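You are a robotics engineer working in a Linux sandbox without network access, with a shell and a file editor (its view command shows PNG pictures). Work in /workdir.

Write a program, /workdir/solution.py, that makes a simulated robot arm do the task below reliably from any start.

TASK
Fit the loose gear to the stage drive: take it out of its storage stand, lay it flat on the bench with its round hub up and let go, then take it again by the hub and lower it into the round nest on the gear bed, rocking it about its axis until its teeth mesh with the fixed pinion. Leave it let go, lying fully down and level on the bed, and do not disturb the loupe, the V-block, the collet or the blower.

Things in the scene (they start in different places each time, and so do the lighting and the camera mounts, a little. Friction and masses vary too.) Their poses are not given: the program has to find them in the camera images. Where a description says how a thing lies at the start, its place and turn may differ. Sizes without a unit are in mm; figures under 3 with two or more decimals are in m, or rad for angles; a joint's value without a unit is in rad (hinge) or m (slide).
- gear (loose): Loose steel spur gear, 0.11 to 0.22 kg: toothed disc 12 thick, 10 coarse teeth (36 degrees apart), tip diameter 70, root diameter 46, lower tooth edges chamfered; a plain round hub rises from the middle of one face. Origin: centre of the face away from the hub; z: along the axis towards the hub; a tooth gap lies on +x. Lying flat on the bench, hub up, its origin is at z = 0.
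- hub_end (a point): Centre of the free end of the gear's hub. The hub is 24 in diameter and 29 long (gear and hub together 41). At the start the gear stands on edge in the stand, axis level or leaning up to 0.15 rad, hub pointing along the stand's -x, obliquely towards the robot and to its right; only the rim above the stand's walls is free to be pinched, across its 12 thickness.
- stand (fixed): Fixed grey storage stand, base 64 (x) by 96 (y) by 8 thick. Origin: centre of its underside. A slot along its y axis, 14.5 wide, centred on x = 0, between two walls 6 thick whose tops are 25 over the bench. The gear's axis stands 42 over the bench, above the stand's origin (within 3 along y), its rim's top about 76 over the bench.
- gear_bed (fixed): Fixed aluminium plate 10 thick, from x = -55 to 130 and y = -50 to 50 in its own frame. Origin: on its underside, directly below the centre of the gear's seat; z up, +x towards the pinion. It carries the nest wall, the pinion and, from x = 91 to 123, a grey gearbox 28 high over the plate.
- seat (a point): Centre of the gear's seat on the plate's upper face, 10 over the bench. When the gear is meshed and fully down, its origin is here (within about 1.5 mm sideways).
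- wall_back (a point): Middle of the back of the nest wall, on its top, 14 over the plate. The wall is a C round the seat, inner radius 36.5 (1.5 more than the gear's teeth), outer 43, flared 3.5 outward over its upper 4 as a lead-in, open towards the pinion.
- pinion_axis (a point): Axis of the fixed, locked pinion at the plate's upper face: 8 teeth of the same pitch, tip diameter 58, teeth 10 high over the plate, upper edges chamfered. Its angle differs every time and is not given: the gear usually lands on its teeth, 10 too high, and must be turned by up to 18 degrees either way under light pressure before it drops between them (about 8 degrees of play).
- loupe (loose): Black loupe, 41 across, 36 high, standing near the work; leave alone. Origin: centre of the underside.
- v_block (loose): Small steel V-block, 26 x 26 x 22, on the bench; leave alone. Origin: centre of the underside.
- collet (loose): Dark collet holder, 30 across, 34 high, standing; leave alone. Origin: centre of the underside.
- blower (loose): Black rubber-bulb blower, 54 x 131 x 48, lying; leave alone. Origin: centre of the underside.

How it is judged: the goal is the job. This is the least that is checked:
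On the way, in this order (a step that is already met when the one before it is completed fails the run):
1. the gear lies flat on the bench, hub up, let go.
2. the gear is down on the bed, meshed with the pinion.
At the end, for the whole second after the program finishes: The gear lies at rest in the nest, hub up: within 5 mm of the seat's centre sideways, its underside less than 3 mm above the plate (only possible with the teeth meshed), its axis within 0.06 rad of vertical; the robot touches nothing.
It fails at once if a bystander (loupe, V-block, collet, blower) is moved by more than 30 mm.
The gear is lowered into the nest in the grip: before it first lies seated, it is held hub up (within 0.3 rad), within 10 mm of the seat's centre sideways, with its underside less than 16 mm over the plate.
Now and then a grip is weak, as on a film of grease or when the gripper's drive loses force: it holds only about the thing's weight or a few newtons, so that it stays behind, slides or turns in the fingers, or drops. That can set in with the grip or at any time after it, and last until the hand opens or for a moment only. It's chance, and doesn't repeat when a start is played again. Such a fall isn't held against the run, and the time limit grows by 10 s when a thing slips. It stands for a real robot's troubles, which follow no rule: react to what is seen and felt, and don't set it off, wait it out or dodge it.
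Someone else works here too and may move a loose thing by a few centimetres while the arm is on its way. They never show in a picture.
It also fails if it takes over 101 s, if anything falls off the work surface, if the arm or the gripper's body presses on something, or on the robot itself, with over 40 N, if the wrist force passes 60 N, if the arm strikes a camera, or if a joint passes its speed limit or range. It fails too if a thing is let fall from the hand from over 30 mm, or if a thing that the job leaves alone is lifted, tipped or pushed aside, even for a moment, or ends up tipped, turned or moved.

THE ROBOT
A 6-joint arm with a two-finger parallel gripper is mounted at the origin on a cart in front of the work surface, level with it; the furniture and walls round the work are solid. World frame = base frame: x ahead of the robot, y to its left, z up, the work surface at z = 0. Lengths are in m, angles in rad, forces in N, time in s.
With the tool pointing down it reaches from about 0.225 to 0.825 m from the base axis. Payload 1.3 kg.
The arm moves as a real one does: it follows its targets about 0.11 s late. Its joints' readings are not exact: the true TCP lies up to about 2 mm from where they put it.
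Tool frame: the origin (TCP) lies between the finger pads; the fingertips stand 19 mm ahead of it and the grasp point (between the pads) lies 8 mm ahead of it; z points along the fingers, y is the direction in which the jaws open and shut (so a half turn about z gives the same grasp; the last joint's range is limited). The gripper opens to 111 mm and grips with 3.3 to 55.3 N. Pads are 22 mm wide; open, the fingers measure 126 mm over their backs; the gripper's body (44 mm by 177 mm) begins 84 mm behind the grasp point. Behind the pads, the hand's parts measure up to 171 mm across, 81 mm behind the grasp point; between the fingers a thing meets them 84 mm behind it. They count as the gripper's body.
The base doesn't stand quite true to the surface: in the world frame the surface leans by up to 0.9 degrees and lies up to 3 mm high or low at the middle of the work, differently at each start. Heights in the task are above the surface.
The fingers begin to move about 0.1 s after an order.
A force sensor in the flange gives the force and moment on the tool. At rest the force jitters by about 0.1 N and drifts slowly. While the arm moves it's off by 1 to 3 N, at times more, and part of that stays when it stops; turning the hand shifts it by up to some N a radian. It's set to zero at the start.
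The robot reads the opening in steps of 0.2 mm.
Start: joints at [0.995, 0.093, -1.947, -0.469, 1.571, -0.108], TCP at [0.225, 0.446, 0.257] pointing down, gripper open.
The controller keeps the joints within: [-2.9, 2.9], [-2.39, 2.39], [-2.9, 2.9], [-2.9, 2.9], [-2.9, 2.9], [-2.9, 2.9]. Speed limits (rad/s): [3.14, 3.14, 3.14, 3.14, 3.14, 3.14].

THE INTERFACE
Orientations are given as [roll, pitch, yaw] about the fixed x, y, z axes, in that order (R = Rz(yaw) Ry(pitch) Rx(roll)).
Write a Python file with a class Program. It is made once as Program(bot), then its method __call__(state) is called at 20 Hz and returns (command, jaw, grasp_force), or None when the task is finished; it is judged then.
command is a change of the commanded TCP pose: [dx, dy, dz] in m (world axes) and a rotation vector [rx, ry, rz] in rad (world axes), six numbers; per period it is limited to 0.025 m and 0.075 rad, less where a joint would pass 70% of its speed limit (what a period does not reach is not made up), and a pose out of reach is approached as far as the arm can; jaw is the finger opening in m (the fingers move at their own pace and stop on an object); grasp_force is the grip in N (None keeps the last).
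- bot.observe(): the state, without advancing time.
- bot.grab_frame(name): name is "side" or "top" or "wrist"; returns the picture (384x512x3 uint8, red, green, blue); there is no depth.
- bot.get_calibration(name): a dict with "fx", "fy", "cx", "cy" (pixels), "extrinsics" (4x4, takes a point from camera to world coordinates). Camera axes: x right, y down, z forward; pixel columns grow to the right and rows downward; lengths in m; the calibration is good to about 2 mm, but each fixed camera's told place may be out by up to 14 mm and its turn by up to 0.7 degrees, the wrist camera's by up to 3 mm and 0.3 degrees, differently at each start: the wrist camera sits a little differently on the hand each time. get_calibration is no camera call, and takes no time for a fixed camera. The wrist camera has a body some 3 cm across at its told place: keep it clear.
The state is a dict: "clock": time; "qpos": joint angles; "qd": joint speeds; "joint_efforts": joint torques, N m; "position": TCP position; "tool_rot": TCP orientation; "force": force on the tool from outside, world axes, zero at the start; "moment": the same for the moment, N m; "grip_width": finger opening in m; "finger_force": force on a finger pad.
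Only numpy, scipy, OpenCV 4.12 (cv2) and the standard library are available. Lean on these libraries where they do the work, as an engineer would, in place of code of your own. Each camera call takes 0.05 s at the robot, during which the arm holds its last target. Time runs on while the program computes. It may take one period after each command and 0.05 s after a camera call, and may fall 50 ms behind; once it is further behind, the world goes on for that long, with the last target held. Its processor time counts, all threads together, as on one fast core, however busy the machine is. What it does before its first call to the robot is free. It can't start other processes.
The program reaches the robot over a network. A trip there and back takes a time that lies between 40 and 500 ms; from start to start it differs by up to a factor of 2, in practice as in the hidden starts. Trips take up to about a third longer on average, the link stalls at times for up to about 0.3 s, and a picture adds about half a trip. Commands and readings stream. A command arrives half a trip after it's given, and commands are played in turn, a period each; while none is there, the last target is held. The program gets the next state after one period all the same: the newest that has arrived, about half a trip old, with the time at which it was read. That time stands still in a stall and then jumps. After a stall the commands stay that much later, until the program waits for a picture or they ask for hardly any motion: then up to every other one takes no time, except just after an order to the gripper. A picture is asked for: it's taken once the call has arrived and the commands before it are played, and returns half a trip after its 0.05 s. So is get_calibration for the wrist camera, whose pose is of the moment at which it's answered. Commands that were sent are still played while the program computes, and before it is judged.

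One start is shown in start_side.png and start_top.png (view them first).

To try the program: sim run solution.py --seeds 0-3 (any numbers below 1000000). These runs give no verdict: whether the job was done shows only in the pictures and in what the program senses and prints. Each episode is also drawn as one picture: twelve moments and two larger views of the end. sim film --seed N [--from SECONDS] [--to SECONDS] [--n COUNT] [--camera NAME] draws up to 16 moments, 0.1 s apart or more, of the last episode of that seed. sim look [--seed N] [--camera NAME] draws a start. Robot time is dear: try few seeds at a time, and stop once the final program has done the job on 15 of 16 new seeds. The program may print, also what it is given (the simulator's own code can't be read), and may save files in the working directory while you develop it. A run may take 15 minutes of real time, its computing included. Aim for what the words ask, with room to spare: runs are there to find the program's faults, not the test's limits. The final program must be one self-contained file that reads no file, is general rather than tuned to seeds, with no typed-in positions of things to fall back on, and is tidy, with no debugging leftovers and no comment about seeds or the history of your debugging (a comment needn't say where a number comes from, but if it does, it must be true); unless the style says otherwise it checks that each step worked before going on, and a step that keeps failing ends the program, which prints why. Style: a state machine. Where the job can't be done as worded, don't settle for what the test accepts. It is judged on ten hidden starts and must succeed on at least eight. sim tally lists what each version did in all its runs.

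View /workdir/start_side.png

View /workdir/start_top.png

```bash
cd /workdir; ls -la; sim --help; sim run --help; sim look --help; sim film --help; nproc; python3 -c "import numpy,scipy,cv2,sys;print(sys.version,numpy.__version__,scipy.__version__)"
```

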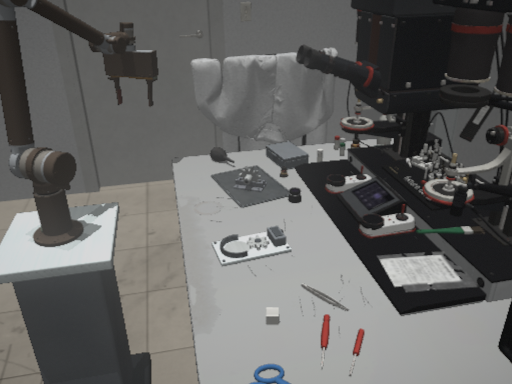

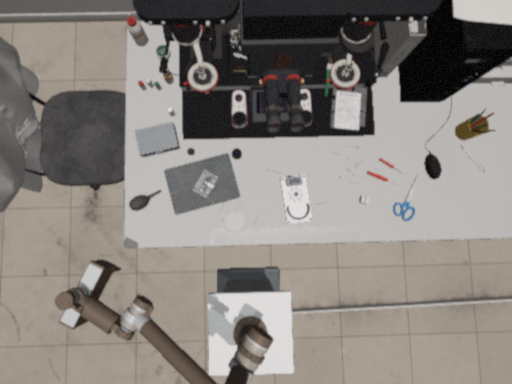

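```text
total 516
drwxr-xr-x  3 agent agent   4096 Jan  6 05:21 .
drwxr-xr-x 23 root  root    4096 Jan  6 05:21 ..
drwxr-xr-x  2 agent agent   4096 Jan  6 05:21 pics
-rw-r--r--  1 agent agent 223341 Jan  1  1970 start_side.png
-rw-r--r--  1 agent agent 288090 Jan  1  1970 start_top.png
usage: sim [-h] {run,look,film,tally} ...

positional arguments:
  {run,look,film,tally}

options:
  -h, --help            show this help message and exit
usage: sim run [-h] [--seeds SEEDS] [--film] program

positional arguments:
  program

options:
  -h, --help     show this help message and exit
  --seeds SEEDS
  --film
usage: sim look [-h] [--seed SEED] [--camera CAMERA]

options:
  -h, --help       show this help message and exit
  --seed SEED
  --camera CAMERA
usage: sim film [-h] [--seed SEED] [--from START] [--to STOP] [--n N]
                [--camera CAMERA]

options:
  -h, --help       show this help message and exit
  --seed SEED
  --from START
  --to STOP
  --n N
  --camera CAMERA
4
3.13.15 (main, Aug  5 2026, 12:25:43) [GCC 15.3.0] 2.3.5 1.16.1
```

```bash
cd /workdir; ls pics; for s in 0 1 2 3; do sim look --seed $s; done; sim look --seed 0 --camera wrist; ls pics; sim tally
```

```text
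picture: /workdir/pics/look_1.png
picture: /workdir/pics/look_2.png
picture: /workdir/pics/look_3.png
picture: /workdir/pics/look_4.png
picture: /workdir/pics/look_5.png
look_1.png
look_2.png
look_3.png
look_4.png
look_5.png
no runs yet
```

View /workdir/pics/look_1.png

View /workdir/pics/look_2.png

View /workdir/pics/look_5.png

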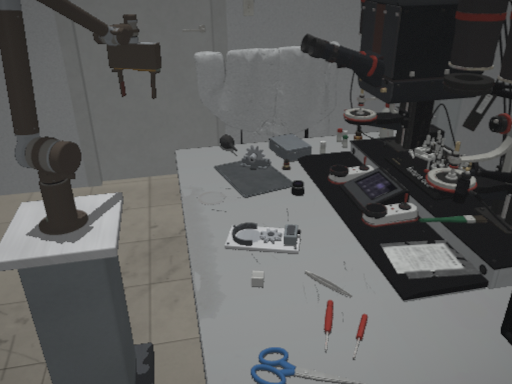

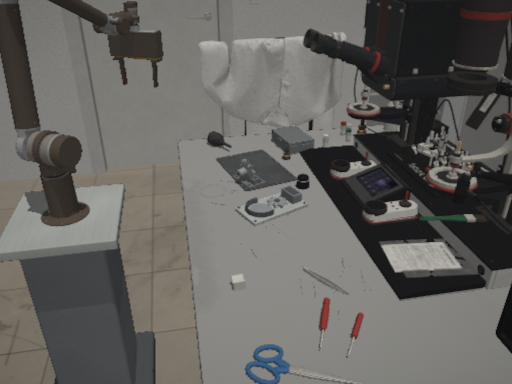

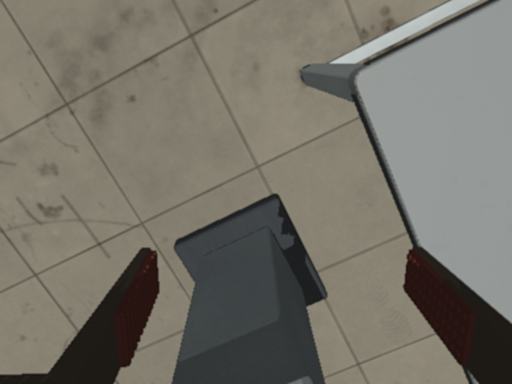

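```bash
cd /workdir; mkdir -p dev data; cat > dev/probe0.py <<'E'
import numpy as np, cv2, pickle,time,os
np.set_printoptions(precision=4,suppress=True)
class Program:
    def __init__(s,bot):
        s.bot=bot
        print(bot.observe())
        for n in ['side','top','wrist']:
            print(n,bot.get_calibration(n), bot.observe()['clock'])
        print(os.getcwd())
    def __call__(s,st):
        return None
E
sim run dev/probe0.py --seeds 0
for s in $(seq 0 15); do sim look --seed $s --camera top; done
```

```text
seed 0: ran (1.52 s)
  peaks (forces smoothed over 0.04 s; joint_speed as a share of its limit): {'wrist_N': 1.81, 'joint_speed': 0.02}
  printed:
    {'clock': 0.0, 'qpos': array([ 0.9967,  0.104 , -1.9539, -0.4595,  1.5752, -0.1076]), 'qd': array([ 0.0058, -0.0404,  0.05  , -0.0649, -0.015 , -0.0007]), 'joint_efforts': array([ -0.0327, -10.7357,   8.0473,  -1.8335,  -0.0026,   0.003 ]), 'position': array([0.222 , 0.4438, 0.2474]), 'tool_rot': array([-3.1342,  0.0269,  1.1043]), 'force': array([0., 0., 0.]), 'moment': array([-0.0001, -0.0011,  0.0006]), 'finger_force': 0.0, 'grip_width': 0.1111}
    side {'fx': 450.2271526322698, 'fy': 450.2271526322698, 'cx': 252.06738975251474, 'cy': 184.8021483177405, 'extrinsics': array([[ 0.9794, -0.1124,  0.1675,  0.3114],
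           [-0.1996, -0.4196,  0.8855, -1.1714],
           [-0.0292, -0.9007, -0.4334,  0.6269],
           [ 0.    ,  0.    ,  0.    ,  1.    ]])} 0.0
    top {'fx': 351.7127457767675, 'fy': 351.7127457767675, 'cx': 249.39872181938628, 'cy': 190.98586085798925, 'extrinsics': array([[-0.003 , -0.994 ,  0.1089,  0.4119],
           [-1.    ,  0.0038,  0.0067,  0.003 ],
           [-0.0071, -0.1089, -0.994 ,  1.3701],
           [ 0.    ,  0.    ,  0.    ,  1.    ]])} 0.0
    wrist {'fx': 399.3790332446649, 'fy': 399.3790332446649, 'cx': 247.09563597220443, 'cy': 195.94655748761474, 'extrinsics': array([[ 0.893 , -0.4246, -0.149 ,  0.2478],
           [-0.4499, -0.8488, -0.2778,  0.5264],
           [-0.0085,  0.3151, -0.949 ,  0.3899],
           [ 0.    ,  0.    ,  0.    ,  1.    ]])} 0.125
    /workdir
1 run
picture: /workdir/pics/look_6.png
picture: /workdir/pics/look_7.png
picture: /workdir/pics/look_8.png
picture: /workdir/pics/look_9.png
picture: /workdir/pics/look_10.png
picture: /workdir/pics/look_11.png
picture: /workdir/pics/look_12.png
picture: /workdir/pics/look_13.png
picture: /workdir/pics/look_14.png
picture: /workdir/pics/look_15.png
picture: /workdir/pics/look_16.png
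picture: /workdir/pics/look_17.png
picture: /workdir/pics/look_18.png
picture: /workdir/pics/look_19.png
picture: /workdir/pics/look_20.png
picture: /workdir/pics/look_21.png
```

```bash
cd /workdir; python3 -c "
import cv2,numpy as np
ims=[cv2.imread(f'pics/look_{i}.png') for i in range(6,22)]
print(ims[0].shape)
c=[cv2.resize(i[110:260,110:400],None,fx=1.7,fy=1.7,interpolation=cv2.INTER_CUBIC) for i in ims]
cv2.imwrite('data/m.png',np.vstack([np.hstack(c[i*4:i*4+4]) for i in range(4)]))"
```

View /workdir/data/m.png

```text
(384, 512, 3)
```

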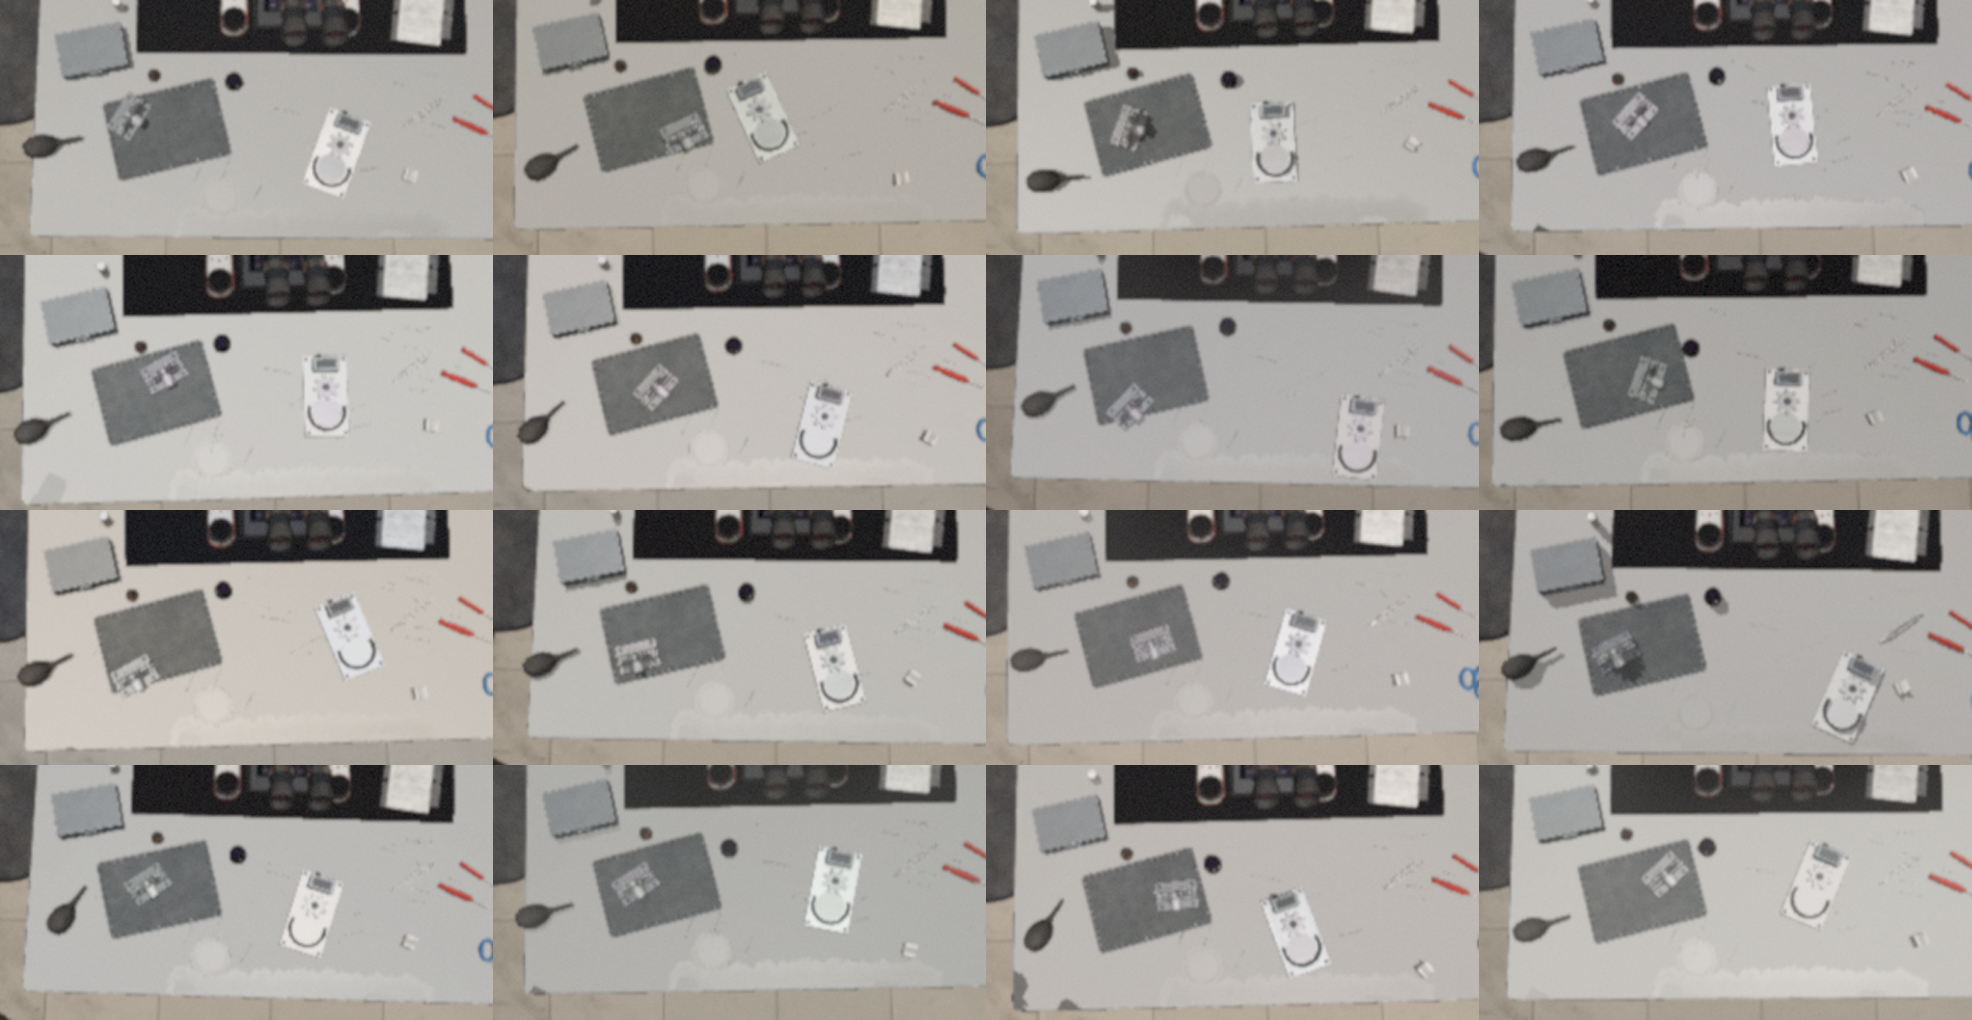

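```bash
cd /workdir; cat > dev/probe1.py <<'E'
import numpy as np, cv2, pickle,time,os
from scipy.spatial.transform import Rotation as Rot
np.set_printoptions(precision=4,suppress=True)
def ori(yaw,tilt=0):
    return Rot.from_euler('z',yaw)*Rot.from_euler('y',-tilt)*Rot.from_euler('x',np.pi)
class Program:
    def __init__(s,bot):
        s.bot=bot; s.log=[]; s.pics=[]; s.g=s.run(); s.jaw=0.111
    def __call__(s,st):
        s.st=st
        c=next(s.g,None)
        if c is None:
            pickle.dump((s.log,s.pics),open('data/p1_%d.pkl'%(time.time()*10%1e7),'wb')); return None
        s.log.append((st,s.p.copy(),s.R.as_matrix()))
        return c,s.jaw,20
    def wait(s,n):
        for i in range(n): yield np.zeros(6)
    def move(s,p,R):
        p=np.array(p);p0=s.p.copy();R0=s.R;rv=(R*R0.inv()).as_rotvec()
        n=int(max(np.linalg.norm(p-p0)/0.25,np.linalg.norm(rv)/0.7,0.4)*1.5/0.05)
        for i in range(1,n+1):
            u=i/n;u=u*u*(3-2*u)
            pn=p0+(p-p0)*u;Rn=Rot.from_rotvec(rv*u)*R0
            c=np.r_[pn-s.p,(Rn*s.R.inv()).as_rotvec()];s.p=pn;s.R=Rn
            yield c
    def pic(s,n):
        im=s.bot.grab_frame(n);c=s.bot.get_calibration(n);st=s.bot.observe()
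        s.pics.append((n,im,c,st));print(n,st['clock'],st['position']-s.p,(Rot.from_euler('xyz',st['tool_rot'])*s.R.inv()).as_rotvec(),st['qpos'],st['force'])
    def run(s):
        s.p=s.st['position'].copy();s.R=Rot.from_euler('xyz',s.st['tool_rot'])
        yield from s.wait(20)
        print(s.st)
        s.p=s.st['position'].copy();s.R=Rot.from_euler('xyz',s.st['tool_rot'])
        s.pic('top');s.pic('side')
        for p,R in [([.47,.25,.2],ori(.5)),([.53,.30,.12],ori(.9)),([.49,.24,.12],ori(.9,.6)),([.52,.27,.11],ori(.9,1.0)),([.45,.2,.12],ori(.2,1.0)),([.42,.05,.12],ori(.3,-.5)),([.42,-.17,.18],ori(0)),([.44,-.19,.08],ori(-.3)),([.44,-.19,.08],ori(1.2))]:
            yield from s.move(p,R); yield from s.wait(15); s.pic('wrist')
        s.jaw=0.024
        yield from s.wait(30); s.pic('wrist');s.pic('side');s.pic('top')
E
sim run dev/probe1.py --seeds 0; ls data pics
```

```text
seed 0: ran (33.06 s)
  peaks (forces smoothed over 0.04 s; joint_speed as a share of its limit): {'wrist_N': 1.81, 'joint_speed': 0.48}
  printed:
    {'clock': 0.9083, 'qpos': array([ 0.9974,  0.104 , -1.9538, -0.4597,  1.5752, -0.1076]), 'qd': array([ 0.0006,  0.0133, -0.0161,  0.0185, -0.0011, -0.0003]), 'joint_efforts': array([ -0.0422, -10.7565,   8.0442,  -1.8341,   0.    ,   0.0072]), 'position': array([0.2217, 0.444 , 0.2475]), 'tool_rot': array([-3.1343,  0.0267,  1.105 ]), 'force': array([-0.1253, -0.0072,  0.0095]), 'moment': array([ 0.0053,  0.0066, -0.0045]), 'finger_force': 0.0, 'grip_width': 0.1111}
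    top 1.325 [-0.0001 -0.     -0.0001] [-0.0002  0.0002  0.    ] [ 0.9974  0.104  -1.9539 -0.4595  1.5752 -0.1076] [-0.3585  0.1151  0.0347]
    side 1.7 [-0.0002 -0.0003 -0.0007] [-0.0017  0.0011  0.    ] [ 0.9974  0.1045 -1.9545 -0.4588  1.5752 -0.1076] [-0.1365  0.1361 -1.1914]
    wrist 4.9167 [0.0035 0.0027 0.01  ] [ 0.0065 -0.0269 -0.0013] [ 0.3916  0.2338 -1.9533 -0.6436  1.5666 -0.1072] [ 3.5596 -1.7968 -0.3144]
    wrist 7.0917 [0.0039 0.0023 0.0101] [ 0.0165 -0.0226 -0.0019] [ 0.4256  0.5169 -1.8141 -0.7877  1.5765 -0.4724] [ 0.7337  0.0754 -0.4296]
    wrist 9.7417 [0.002  0.0058 0.01  ] [ 0.0178 -0.0204  0.0015] [ 0.2287  0.5918 -2.3289 -1.8675  1.9415 -0.5752] [ 0.3824 -1.5034  3.6436]
    wrist 11.95 [0.0038 0.0021 0.0102] [ 0.0196 -0.0189 -0.0075] [ 0.1935  0.9668 -2.1864 -2.4854  2.1527 -0.412 ] [-0.7914 -2.4549  5.2184]
    wrist 14.85 [0.0062 0.0039 0.0096] [-0.0007 -0.0163 -0.0074] [ 0.3779  1.0091 -2.4451 -2.8913  1.4115  0.0952] [ 2.0024 -4.2683  5.6194]
    wrist 19.4 [0.006  0.0037 0.0117] [-0.0004 -0.025   0.002 ] [ 0.0566  0.2908 -1.9716 -0.2291  1.4525 -0.2155] [ 3.2552 -3.5022 -3.4825]
    wrist 22.0917 [0.006  0.0038 0.0117] [-0.0077 -0.0238 -0.0017] [-0.4916  0.0907 -2.2    -0.7445  1.5753 -0.4898] [ 5.3153 -4.7338 -0.2319]
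    wrist 24.0333 [0.006  0.0034 0.0118] [-0.0146 -0.0208 -0.0025] [-0.5064  0.3815 -2.2511 -1.0871  1.5681 -0.2039] [ 5.5943 -7.2765 -0.3566]
    wrist 28.7833 [0.0062 0.0036 0.0118] [ 0.0191 -0.0161 -0.0018] [-0.5174  0.3781 -2.2378 -1.0497  1.5953 -1.7156] [-0.9476  0.323  -0.3441]
    wrist 30.8917 [0.0062 0.0037 0.0118] [ 0.0194 -0.0162 -0.0019] [-0.5175  0.3781 -2.2378 -1.0496  1.5956 -1.7156] [-0.9691  0.2764 -0.2876]
    side 31.3083 [0.0062 0.0037 0.0118] [ 0.0194 -0.0161 -0.0018] [-0.5175  0.3781 -2.2378 -1.0496  1.5956 -1.7156] [-0.6181  0.3241 -0.317 ]
    top 31.6667 [0.0062 0.0037 0.0118] [ 0.0194 -0.0161 -0.0018] [-0.5175  0.3781 -2.2378 -1.0496  1.5956 -1.7156] [-0.9301  0.2426 -0.4241]
seed 0 drawn, picture: /workdir/pics/film_2_0.png
1 run
data:
m.png
p1_2130526.pkl

pics:
film_2_0.png
look_1.png
look_10.png
look_11.png
look_12.png
look_13.png
look_14.png
look_15.png
look_16.png
look_17.png
look_18.png
look_19.png
look_2.png
look_20.png
look_21.png
look_3.png
look_4.png
look_5.png
look_6.png
look_7.png
look_8.png
look_9.png
```

```bash
cd /workdir; python3 -c "
import cv2,numpy as np,pickle,glob
log,pics=pickle.load(open(glob.glob('data/p1_*')[0],'rb'))
w=[cv2.resize(p[1][...,::-1],None,fx=1.9,fy=1.9,interpolation=cv2.INTER_CUBIC) for p in pics if p[0]=='wrist']
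cv2.imwrite('data/m.png',np.vstack([np.hstack(w[0:2]),np.hstack(w[2:4])]))
cv2.imwrite('data/m2.png',np.vstack([np.hstack([w[4],w[6]]),np.hstack([w[7],w[9]])]))
"
```

View /workdir/data/m.png

View /workdir/data/m2.png

View /workdir/pics/film_2_0.png

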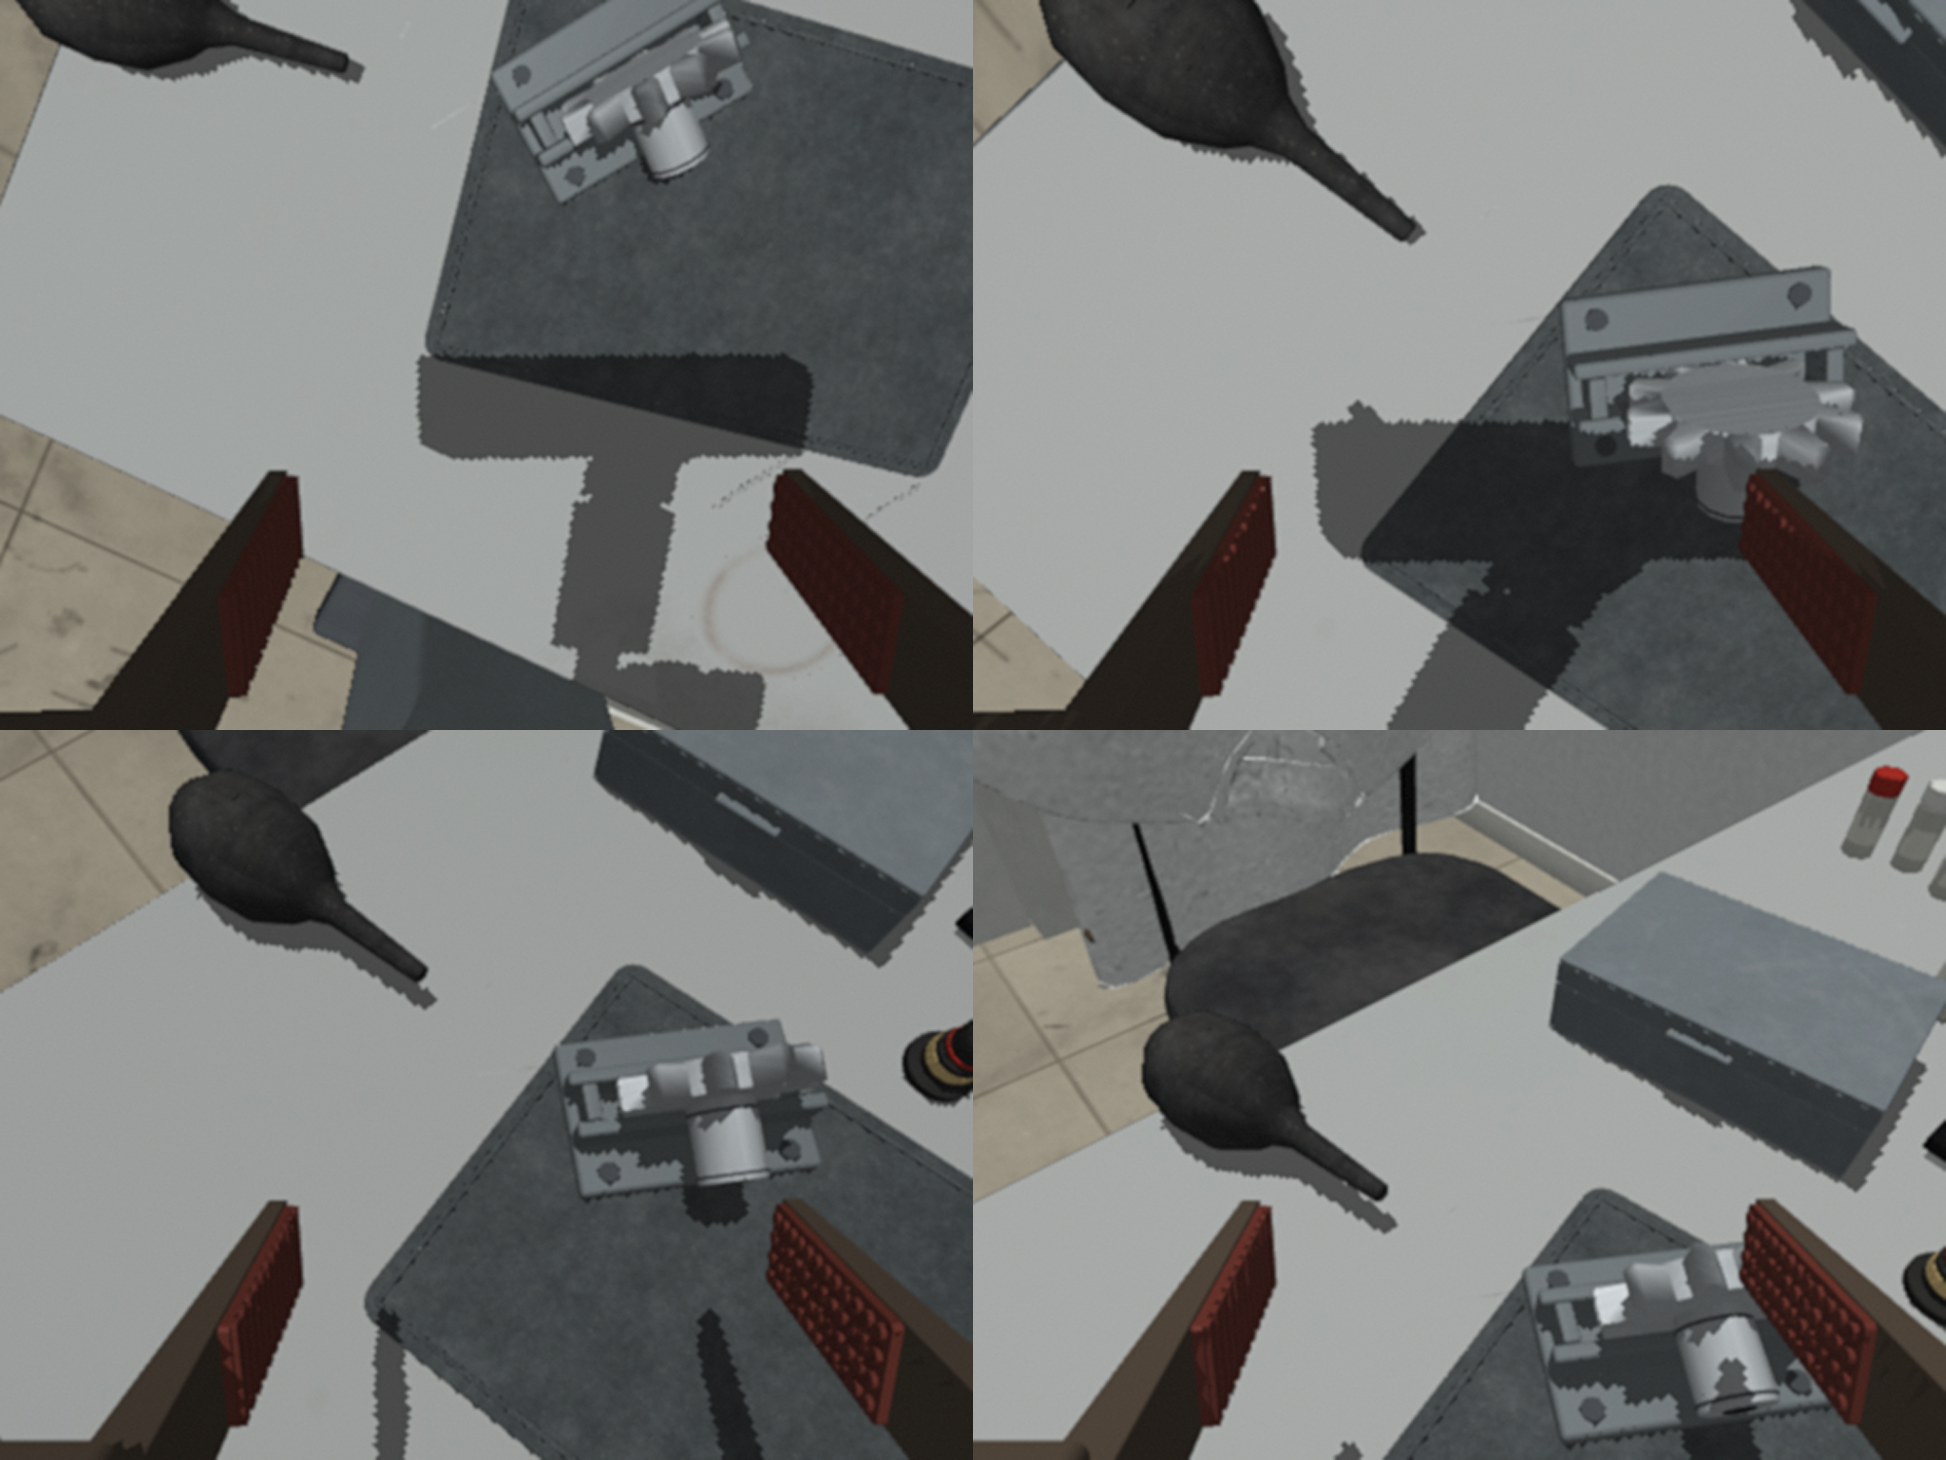

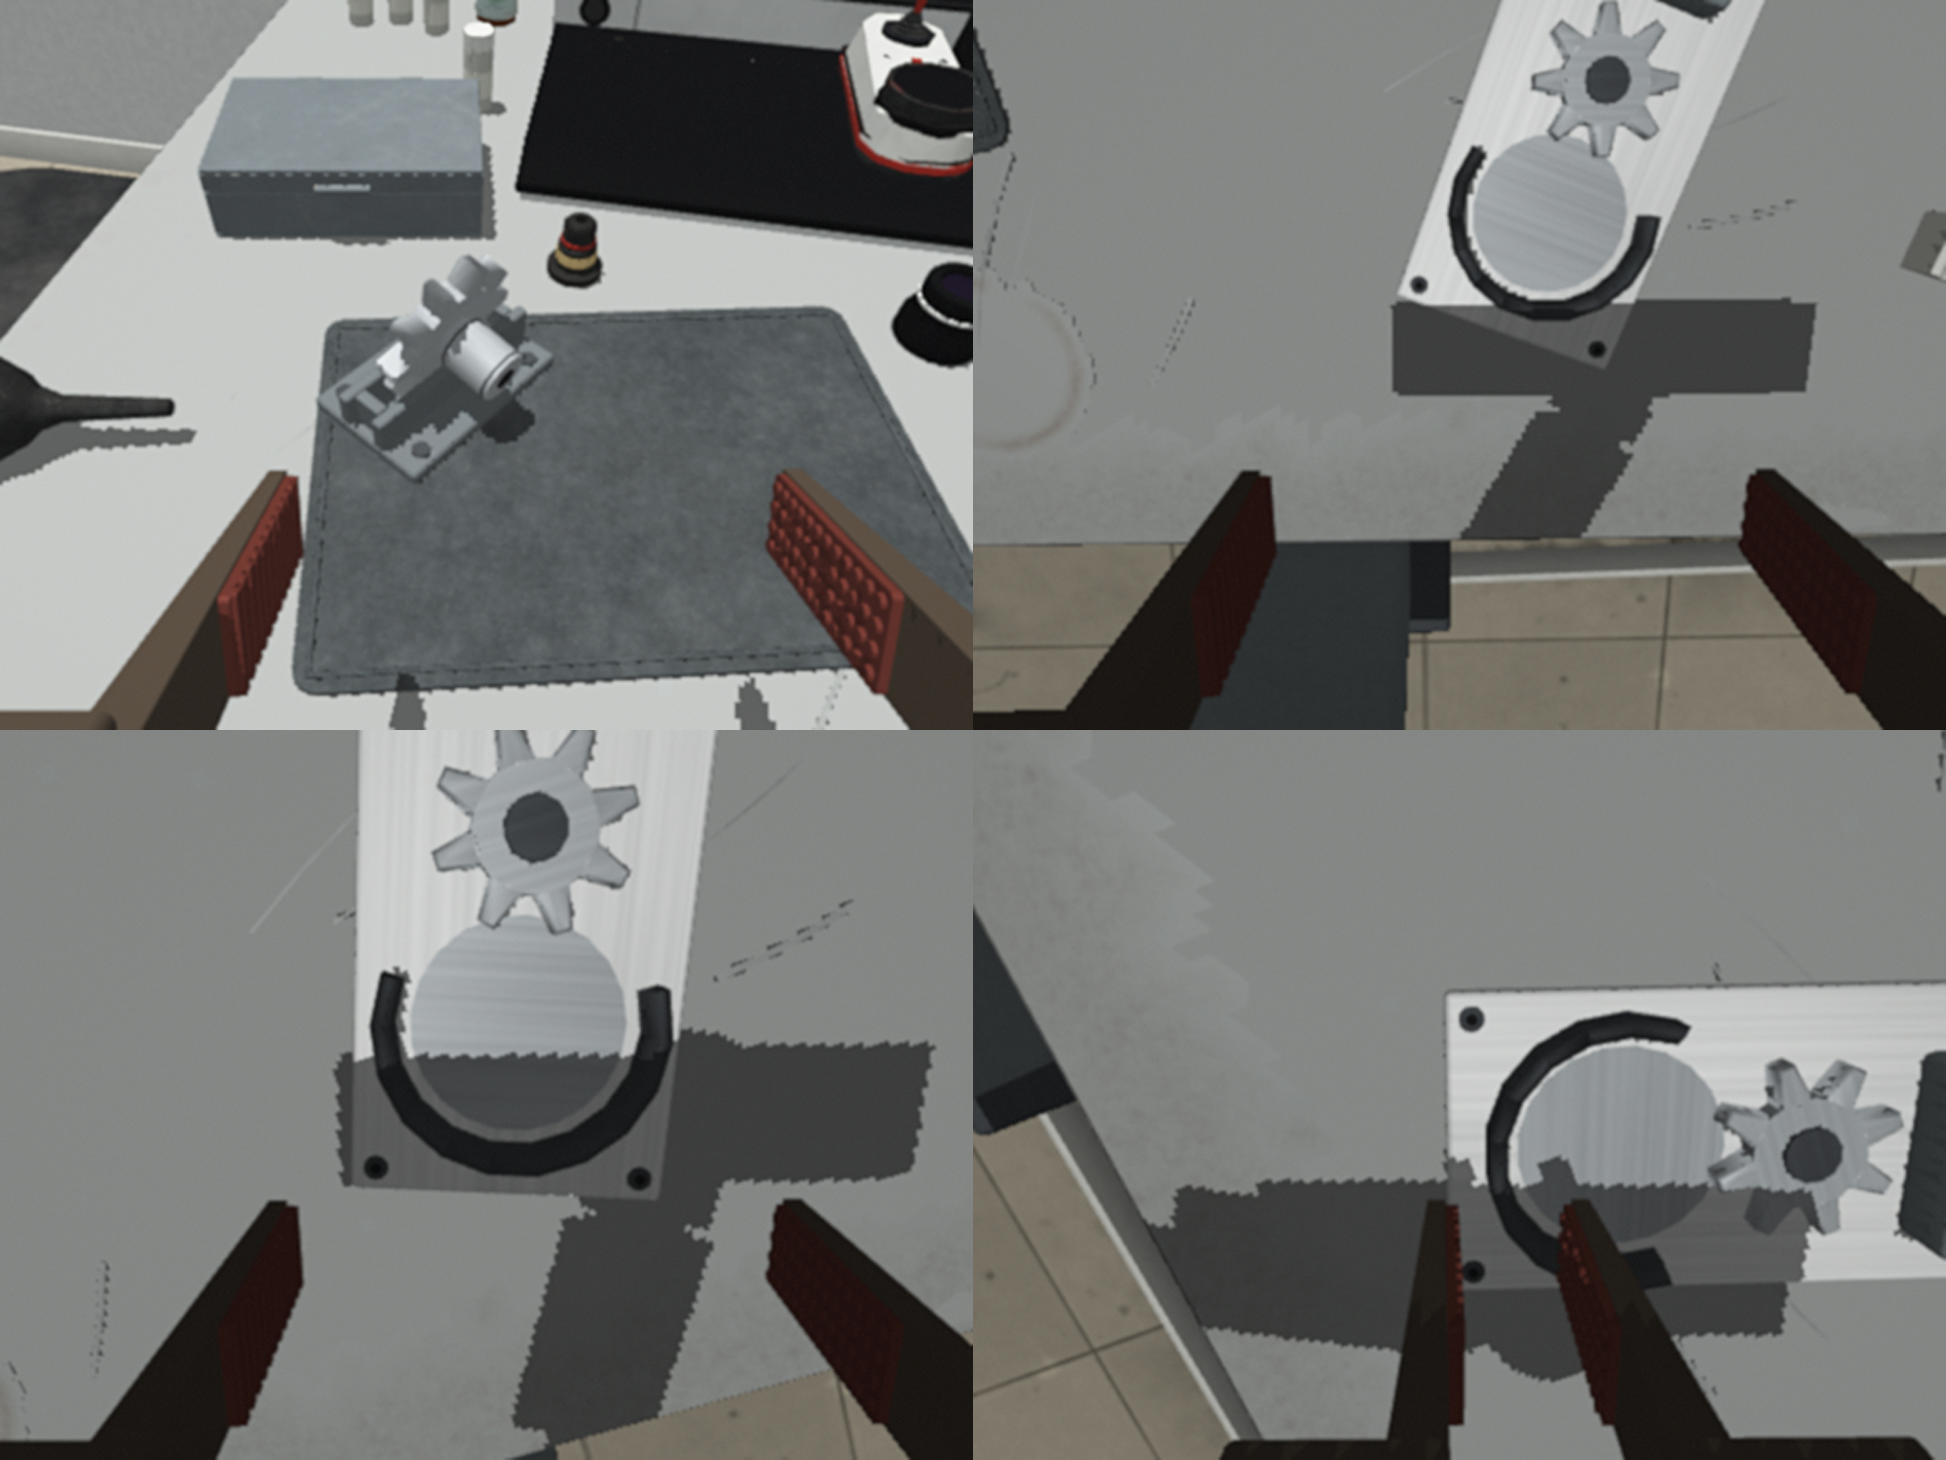

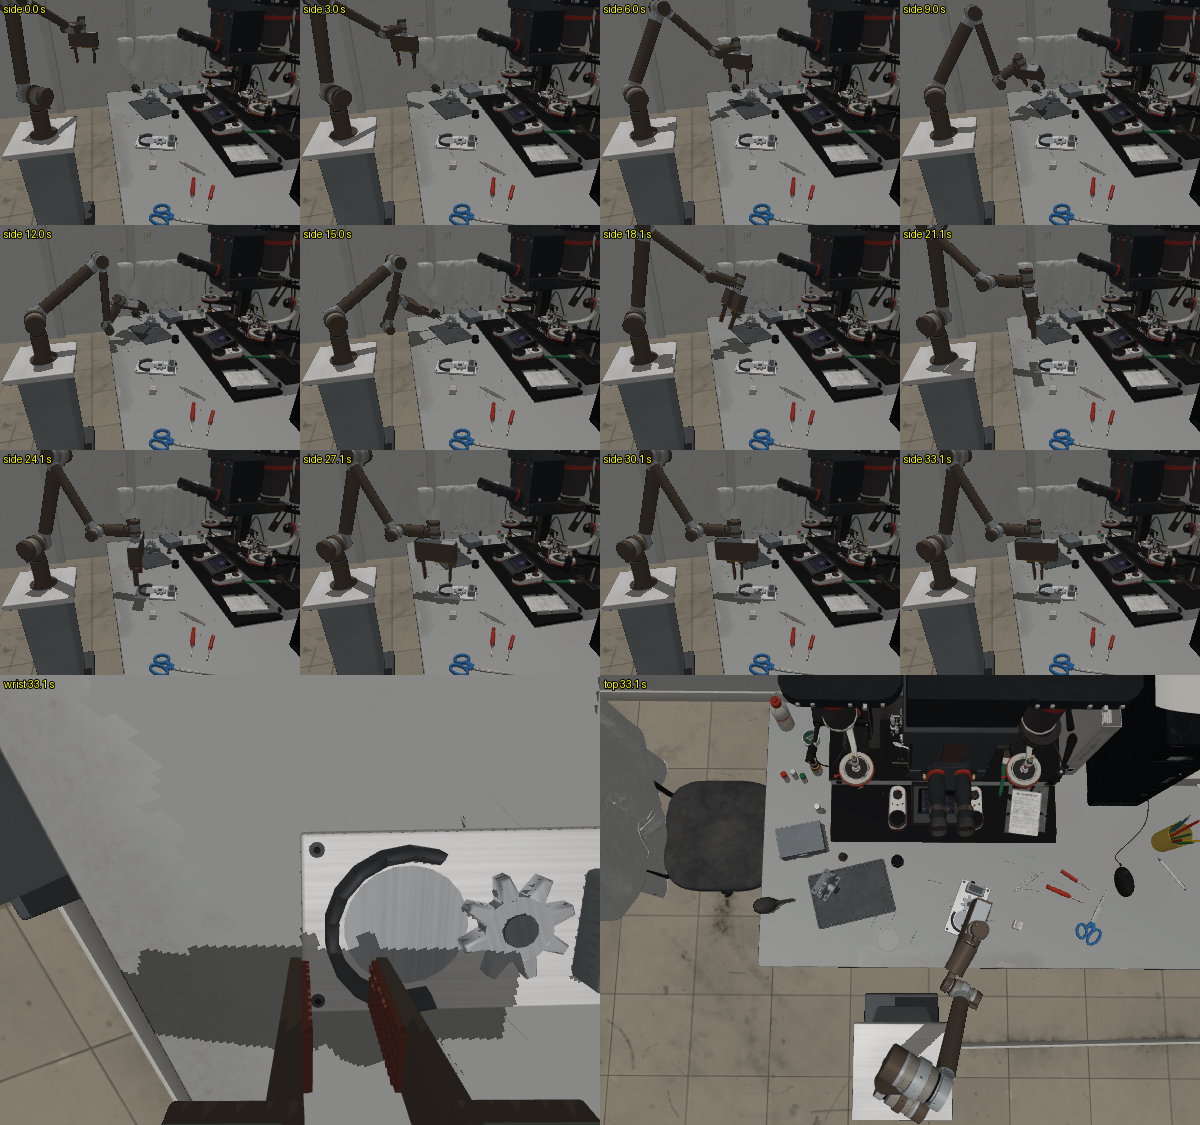

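```bash
cd /workdir; cat > dev/kin.py <<'E'
import cv2,numpy as np,pickle,glob
from scipy.spatial.transform import Rotation as Rot
from scipy.optimize import least_squares
np.set_printoptions(precision=4,suppress=True,linewidth=170)
log,pics=pickle.load(open(glob.glob('data/p1_*')[0],'rb'))
for st,p,R in log[:110:2]:
    print('%.3f'%st['clock'],p,st['position']-p,st['qpos'],st['force'])
Q=np.array([l[0]['qpos'] for l in log]);P=np.array([l[0]['position'] for l in log]);RR=Rot.from_euler('xyz',[l[0]['tool_rot'] for l in log])
def fk(q,x):
    r=lambda a,v:Rot.from_euler(a,v)
    R1=r('z',q[:,0]);R2=R1*r('y',q[:,1]);R3=R2*r('y',-q[:,2]);R4=R3*r('y',q[:,3]);R5=R4*r('z',-(q[:,4]-np.pi/2)*x[9]);R6=R5*r('x',q[:,5])
    p=np.array([0,0,x[0]])+R1.apply([x[1],x[2],0])+R2.apply([0,0,x[3]])+R3.apply([x[4],0,x[5]])+R4.apply([0,0,x[6]])+R5.apply([x[7],0,x[8]])
    return p,R6*r('y',np.pi/2)*r('z',np.pi)
for s in(1,-1):
  f=lambda x:(fk(Q,np.r_[x[:8],0,s])[0]-P).ravel()
  o=least_squares(f,np.ones(8)*.1);print(o.x,np.abs(o.fun).max(), np.abs((fk(Q,np.r_[o.x,0,s])[1].inv()*RR).as_rotvec()).max(0))
for n,im,c,st in pics:
    if n=='wrist':
        T=np.eye(4);T[:3,:3]=Rot.from_euler('xyz',st['tool_rot']).as_matrix();T[:3,3]=st['position']
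        X=np.linalg.inv(T)@c['extrinsics'];print(X[:3,3],Rot.from_matrix(X[:3,:3]).as_rotvec())
E
python3 dev/kin.py
```

```text
0.000 [0.222  0.4438 0.2474] [0. 0. 0.] [ 0.9967  0.104  -1.9539 -0.4595  1.5752 -0.1076] [0. 0. 0.]
0.000 [0.222  0.4438 0.2474] [0. 0. 0.] [ 0.9967  0.104  -1.9539 -0.4595  1.5752 -0.1076] [0. 0. 0.]
0.075 [0.222  0.4438 0.2474] [-0.0005 -0.0004 -0.001 ] [ 0.9969  0.1047 -1.9549 -0.4584  1.5754 -0.1076] [-0.0297 -0.1702 -1.164 ]
0.192 [0.222  0.4438 0.2474] [-0.      0.0002  0.0003] [ 0.997   0.1037 -1.9535 -0.46    1.5752 -0.1076] [-0.4526  0.6466  0.863 ]
0.267 [0.222  0.4438 0.2474] [-0.0004 -0.0005 -0.001 ] [ 0.9969  0.1048 -1.9549 -0.4583  1.5752 -0.1076] [-0.3355 -0.6078 -1.9149]
0.367 [0.222  0.4438 0.2474] [-0.0005 -0.0004 -0.001 ] [ 0.9971  0.1047 -1.9548 -0.4584  1.5752 -0.1076] [-0.7003  0.3484 -1.1119]
0.467 [0.222  0.4438 0.2474] [-0.      0.0003  0.0004] [ 0.9971  0.1037 -1.9535 -0.4601  1.5751 -0.1076] [-0.4054  0.1838  0.6053]
0.583 [0.222  0.4438 0.2474] [-0.0001  0.0001  0.    ] [ 0.9971  0.104  -1.9538 -0.4596  1.5749 -0.1076] [-0.7877  0.3491 -0.5906]
0.700 [0.222  0.4438 0.2474] [-0.0004 -0.0003 -0.0008] [ 0.9971  0.1047 -1.9547 -0.4586  1.575  -0.1076] [-0.6612 -0.1694 -1.3502]
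0.775 [0.222  0.4438 0.2474] [-0.0003  0.0001 -0.0001] [ 0.9973  0.1041 -1.954  -0.4594  1.5751 -0.1076] [-0.6231  0.3615  0.0362]
0.908 [0.2222 0.4436 0.2474] [-0.0005  0.0004  0.0001] [ 0.9974  0.104  -1.9538 -0.4597  1.5752 -0.1076] [-0.1253 -0.0072  0.0095]
1.775 [0.2261 0.4405 0.2466] [-0.0045  0.0033  0.0005] [ 0.9974  0.1042 -1.9542 -0.4593  1.5751 -0.1076] [-0.0447  0.6641 -0.5538]
1.917 [0.2335 0.4348 0.2452] [-0.0119  0.009   0.0019] [ 0.9974  0.1042 -1.9542 -0.4593  1.5752 -0.1076] [ 0.215   0.1548 -0.5042]
1.975 [0.2439 0.4267 0.2432] [-0.0224  0.017   0.0035] [ 0.9974  0.1045 -1.9545 -0.4588  1.5751 -0.1076] [ 0.017   0.0566 -1.1469]
2.067 [0.2569 0.4165 0.2407] [-0.0352  0.0274  0.0064] [ 0.9972  0.1043 -1.9544 -0.4603  1.5753 -0.1076] [-0.1153 -0.0245 -1.2217]
2.217 [0.2721 0.4046 0.2378] [-0.0408  0.0362  0.0136] [ 0.9788  0.0981 -1.9555 -0.4718  1.5728 -0.1076] [-1.0653 -0.2776 -0.0364]
2.317 [0.289  0.3914 0.2346] [-0.0507  0.0445  0.0177] [ 0.9633  0.0936 -1.9603 -0.4768  1.5682 -0.1085] [-0.2203  0.7533  0.1768]
2.375 [0.3072 0.3772 0.2311] [-0.0658  0.0562  0.0212] [ 0.9531  0.0907 -1.9651 -0.4818  1.5731 -0.1093] [-1.2989  0.262  -0.4709]
2.500 [0.3263 0.3622 0.2275] [-0.0689  0.0589  0.0229] [ 0.9131  0.0862 -1.9785 -0.4945  1.5709 -0.1113] [-0.2148  0.0042 -0.6796]
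2.608 [0.3459 0.347  0.2237] [-0.0725  0.0617  0.0238] [ 0.8718  0.0849 -1.9908 -0.5074  1.5706 -0.1135] [ 0.3476 -0.3007 -0.7235]
2.692 [0.3654 0.3317 0.22  ] [-0.0782  0.0661  0.0252] [ 0.8361  0.085  -1.9997 -0.5183  1.5702 -0.1155] [ 0.0239 -0.0247 -0.7706]
2.808 [0.3845 0.3168 0.2164] [-0.0764  0.0645  0.0269] [ 0.7821  0.085  -2.0098 -0.5349  1.5695 -0.1183] [ 1.2123 -0.1862 -0.8632]
2.867 [0.4027 0.3026 0.2129] [-0.0837  0.0703  0.0299] [ 0.7541  0.0855 -2.0134 -0.5438  1.5691 -0.1197] [ 1.0467 -1.1327  0.2124]
3.008 [0.4196 0.2894 0.2096] [-0.0732  0.0621  0.0287] [ 0.6845  0.097  -2.0183 -0.5646  1.5686 -0.1225] [ 0.2609 -1.7916 -0.0987]
3.075 [0.4348 0.2775 0.2067] [-0.0754  0.0638  0.0293] [ 0.6519  0.105  -2.0184 -0.5744  1.5684 -0.1232] [1.982  0.4524 0.5321]
3.192 [0.4478 0.2673 0.2042] [-0.067   0.0556  0.0259] [ 0.5967  0.122  -2.0184 -0.5904  1.568  -0.1237] [ 2.1604 -1.513   0.1507]
3.300 [0.4582 0.2592 0.2022] [-0.0595  0.0469  0.0213] [ 0.5489  0.1404 -2.0172 -0.6031  1.5679 -0.1236] [ 2.4854 -1.6027 -1.1321]
3.383 [0.4656 0.2534 0.2008] [-0.0527  0.0414  0.0197] [ 0.5152  0.1551 -2.0107 -0.6125  1.5678 -0.1229] [ 2.6007 -1.3851 -0.8837]
3.450 [0.4695 0.2504 0.2001] [-0.0458  0.0361  0.0186] [ 0.4906  0.1669 -2.0039 -0.6191  1.5678 -0.1212] [ 2.5456 -1.328   0.6003]
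3.567 [0.47 0.25 0.2 ] [-0.0295  0.0231  0.0154] [ 0.4524  0.1867 -1.9915 -0.6281  1.5678 -0.1177] [ 3.02   -2.7054 -0.4405]
3.700 [0.47 0.25 0.2 ] [-0.012   0.0105  0.013 ] [ 0.4165  0.2088 -1.9742 -0.6365  1.5671 -0.1129] [ 3.3998 -2.0636 -0.069 ]
3.750 [0.47 0.25 0.2 ] [-0.0065  0.0063  0.0121] [ 0.405   0.2158 -1.9684 -0.6386  1.567  -0.1114] [ 3.4608 -1.6617 -0.7367]
3.900 [0.47 0.25 0.2 ] [0.0025 0.0008 0.0102] [ 0.3889  0.2298 -1.9572 -0.6425  1.567  -0.1081] [ 3.8582 -2.1595 -0.7804]
4.017 [0.47 0.25 0.2 ] [0.0038 0.0008 0.0099] [ 0.3884  0.2327 -1.9547 -0.6433  1.5661 -0.1076] [ 3.1265 -1.6767 -0.2285]
4.067 [0.47 0.25 0.2 ] [0.0038 0.0012 0.01  ] [ 0.3885  0.2331 -1.9543 -0.6435  1.5673 -0.1075] [ 3.3085 -1.7228  0.2268]
4.208 [0.47 0.25 0.2 ] [0.0039 0.0017 0.01  ] [ 0.3887  0.2336 -1.9537 -0.6436  1.5687 -0.1074] [ 3.5182 -1.8945 -0.2707]
4.300 [0.47 0.25 0.2 ] [0.004  0.0015 0.01  ] [ 0.3887  0.2337 -1.9536 -0.6436  1.568  -0.1074] [ 3.5841 -1.8642 -0.244 ]
4.983 [0.4723 0.2519 0.1969] [0.0012 0.0008 0.0131] [ 0.3916  0.2338 -1.9534 -0.6436  1.5665 -0.1071] [ 3.4654 -1.8533 -0.5596]
5.042 [0.4784 0.257  0.1888] [-0.0049 -0.0043  0.0212] [ 0.3916  0.2338 -1.9533 -0.6437  1.5665 -0.1071] [ 3.2384 -2.2182 -0.4309]
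5.192 [0.4871 0.2643 0.1771] [-0.0136 -0.0116  0.0329] [ 0.3916  0.2338 -1.9533 -0.6436  1.5665 -0.1071] [ 3.4127 -2.037  -0.4196]
5.283 [0.4974 0.2728 0.1635] [-0.0229 -0.0195  0.046 ] [ 0.3921  0.2369 -1.952  -0.6466  1.5664 -0.1103] [ 3.5083 -2.4051 -0.2356]
5.375 [0.5079 0.2815 0.1495] [-0.0299 -0.0257  0.056 ] [ 0.394   0.252  -1.9463 -0.6569  1.5664 -0.1304] [ 2.9433 -1.7609  0.4527]
5.483 [0.5175 0.2896 0.1367] [-0.0323 -0.028   0.0589] [ 0.3984  0.2867 -1.9338 -0.6782  1.5668 -0.1738] [ 2.5781 -2.5124  0.1151]
5.575 [0.5251 0.2959 0.1266] [-0.0317 -0.0274  0.0578] [ 0.4035  0.3261 -1.9177 -0.701   1.5682 -0.2234] [ 2.2408 -1.4392  0.6021]
5.683 [0.5294 0.2995 0.1208] [-0.0264 -0.0231  0.0501] [ 0.4093  0.3727 -1.8969 -0.7257  1.5695 -0.2828] [ 2.7986 -0.7571  0.91  ]
5.783 [0.53 0.3  0.12] [-0.0175 -0.0154  0.038 ] [ 0.4148  0.4183 -1.8734 -0.7471  1.5719 -0.3406] [ 3.3652 -1.2852  0.0138]
5.850 [0.53 0.3  0.12] [-0.0128 -0.0114  0.0309] [ 0.4177  0.442  -1.8611 -0.7577  1.5721 -0.3727] [ 1.8875 -1.1973 -0.3841]
5.983 [0.53 0.3  0.12] [-0.0028 -0.0027  0.0174] [ 0.4235  0.4893 -1.8327 -0.7765  1.5741 -0.4337] [1.9959 0.0376 0.0995]
6.083 [0.53 0.3  0.12] [0.0013 0.0014 0.0108] [ 0.4265  0.511  -1.8197 -0.784   1.5751 -0.4615] [ 1.482   0.3502 -1.0688]
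6.175 [0.53 0.3  0.12] [0.0025 0.0033 0.0097] [ 0.4284  0.5166 -1.8154 -0.7869  1.5756 -0.4701] [ 1.0998 -0.4506  0.0073]
6.283 [0.53 0.3  0.12] [0.0026 0.0047 0.0102] [ 0.4303  0.5168 -1.8141 -0.7878  1.5759 -0.4721] [ 0.7866 -0.5128 -0.3883]
6.392 [0.53 0.3  0.12] [0.002  0.0057 0.0101] [ 0.4322  0.5169 -1.8141 -0.7877  1.5762 -0.4723] [ 1.316  -0.6554 -0.27  ]
6.483 [0.53 0.3  0.12] [0.0018 0.0061 0.0101] [ 0.4327  0.5169 -1.8141 -0.7877  1.5764 -0.4724] [ 0.9386 -0.4194 -0.2048]
7.133 [0.5293 0.2989 0.12  ] [0.0047 0.0033 0.0101] [ 0.4255  0.5169 -1.8142 -0.7877  1.5764 -0.4723] [ 0.7557 -0.0375 -0.3918]
7.217 [0.5273 0.2959 0.12  ] [0.0067 0.0064 0.0101] [ 0.4255  0.5169 -1.8141 -0.7877  1.5765 -0.4724] [ 0.8321 -0.0244 -0.3498]
[-0.0768  0.0803  0.0647  0.4409  0.0195  0.2034  0.1739  0.0275] 0.11821870480303118 [1.0667 0.4825 0.    ]
[ 0.206  -0.      0.0537  0.4106  0.      0.3373  0.1582  0.2048] 3.3306690738754696e-16 [0. 0. 0.]
[ 0.0816 -0.0151 -0.1458] [-0.2275 -0.2289  1.5587]
[ 0.0816 -0.0151 -0.1459] [-0.2275 -0.2288  1.5587]
[ 0.0816 -0.015  -0.1459] [-0.2276 -0.2287  1.5588]
[ 0.0816 -0.0151 -0.1459] [-0.2275 -0.2288  1.5587]
[ 0.0816 -0.0151 -0.1459] [-0.2276 -0.2289  1.5586]
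[ 0.0816 -0.0151 -0.1459] [-0.2276 -0.2288  1.5586]
[ 0.0816 -0.0151 -0.1459] [-0.2275 -0.2288  1.5587]
[ 0.0816 -0.0151 -0.1459] [-0.2275 -0.2288  1.5587]
[ 0.0816 -0.0151 -0.1459] [-0.2275 -0.2289  1.5586]
[ 0.0816 -0.0151 -0.1459] [-0.2275 -0.2288  1.5586]
```

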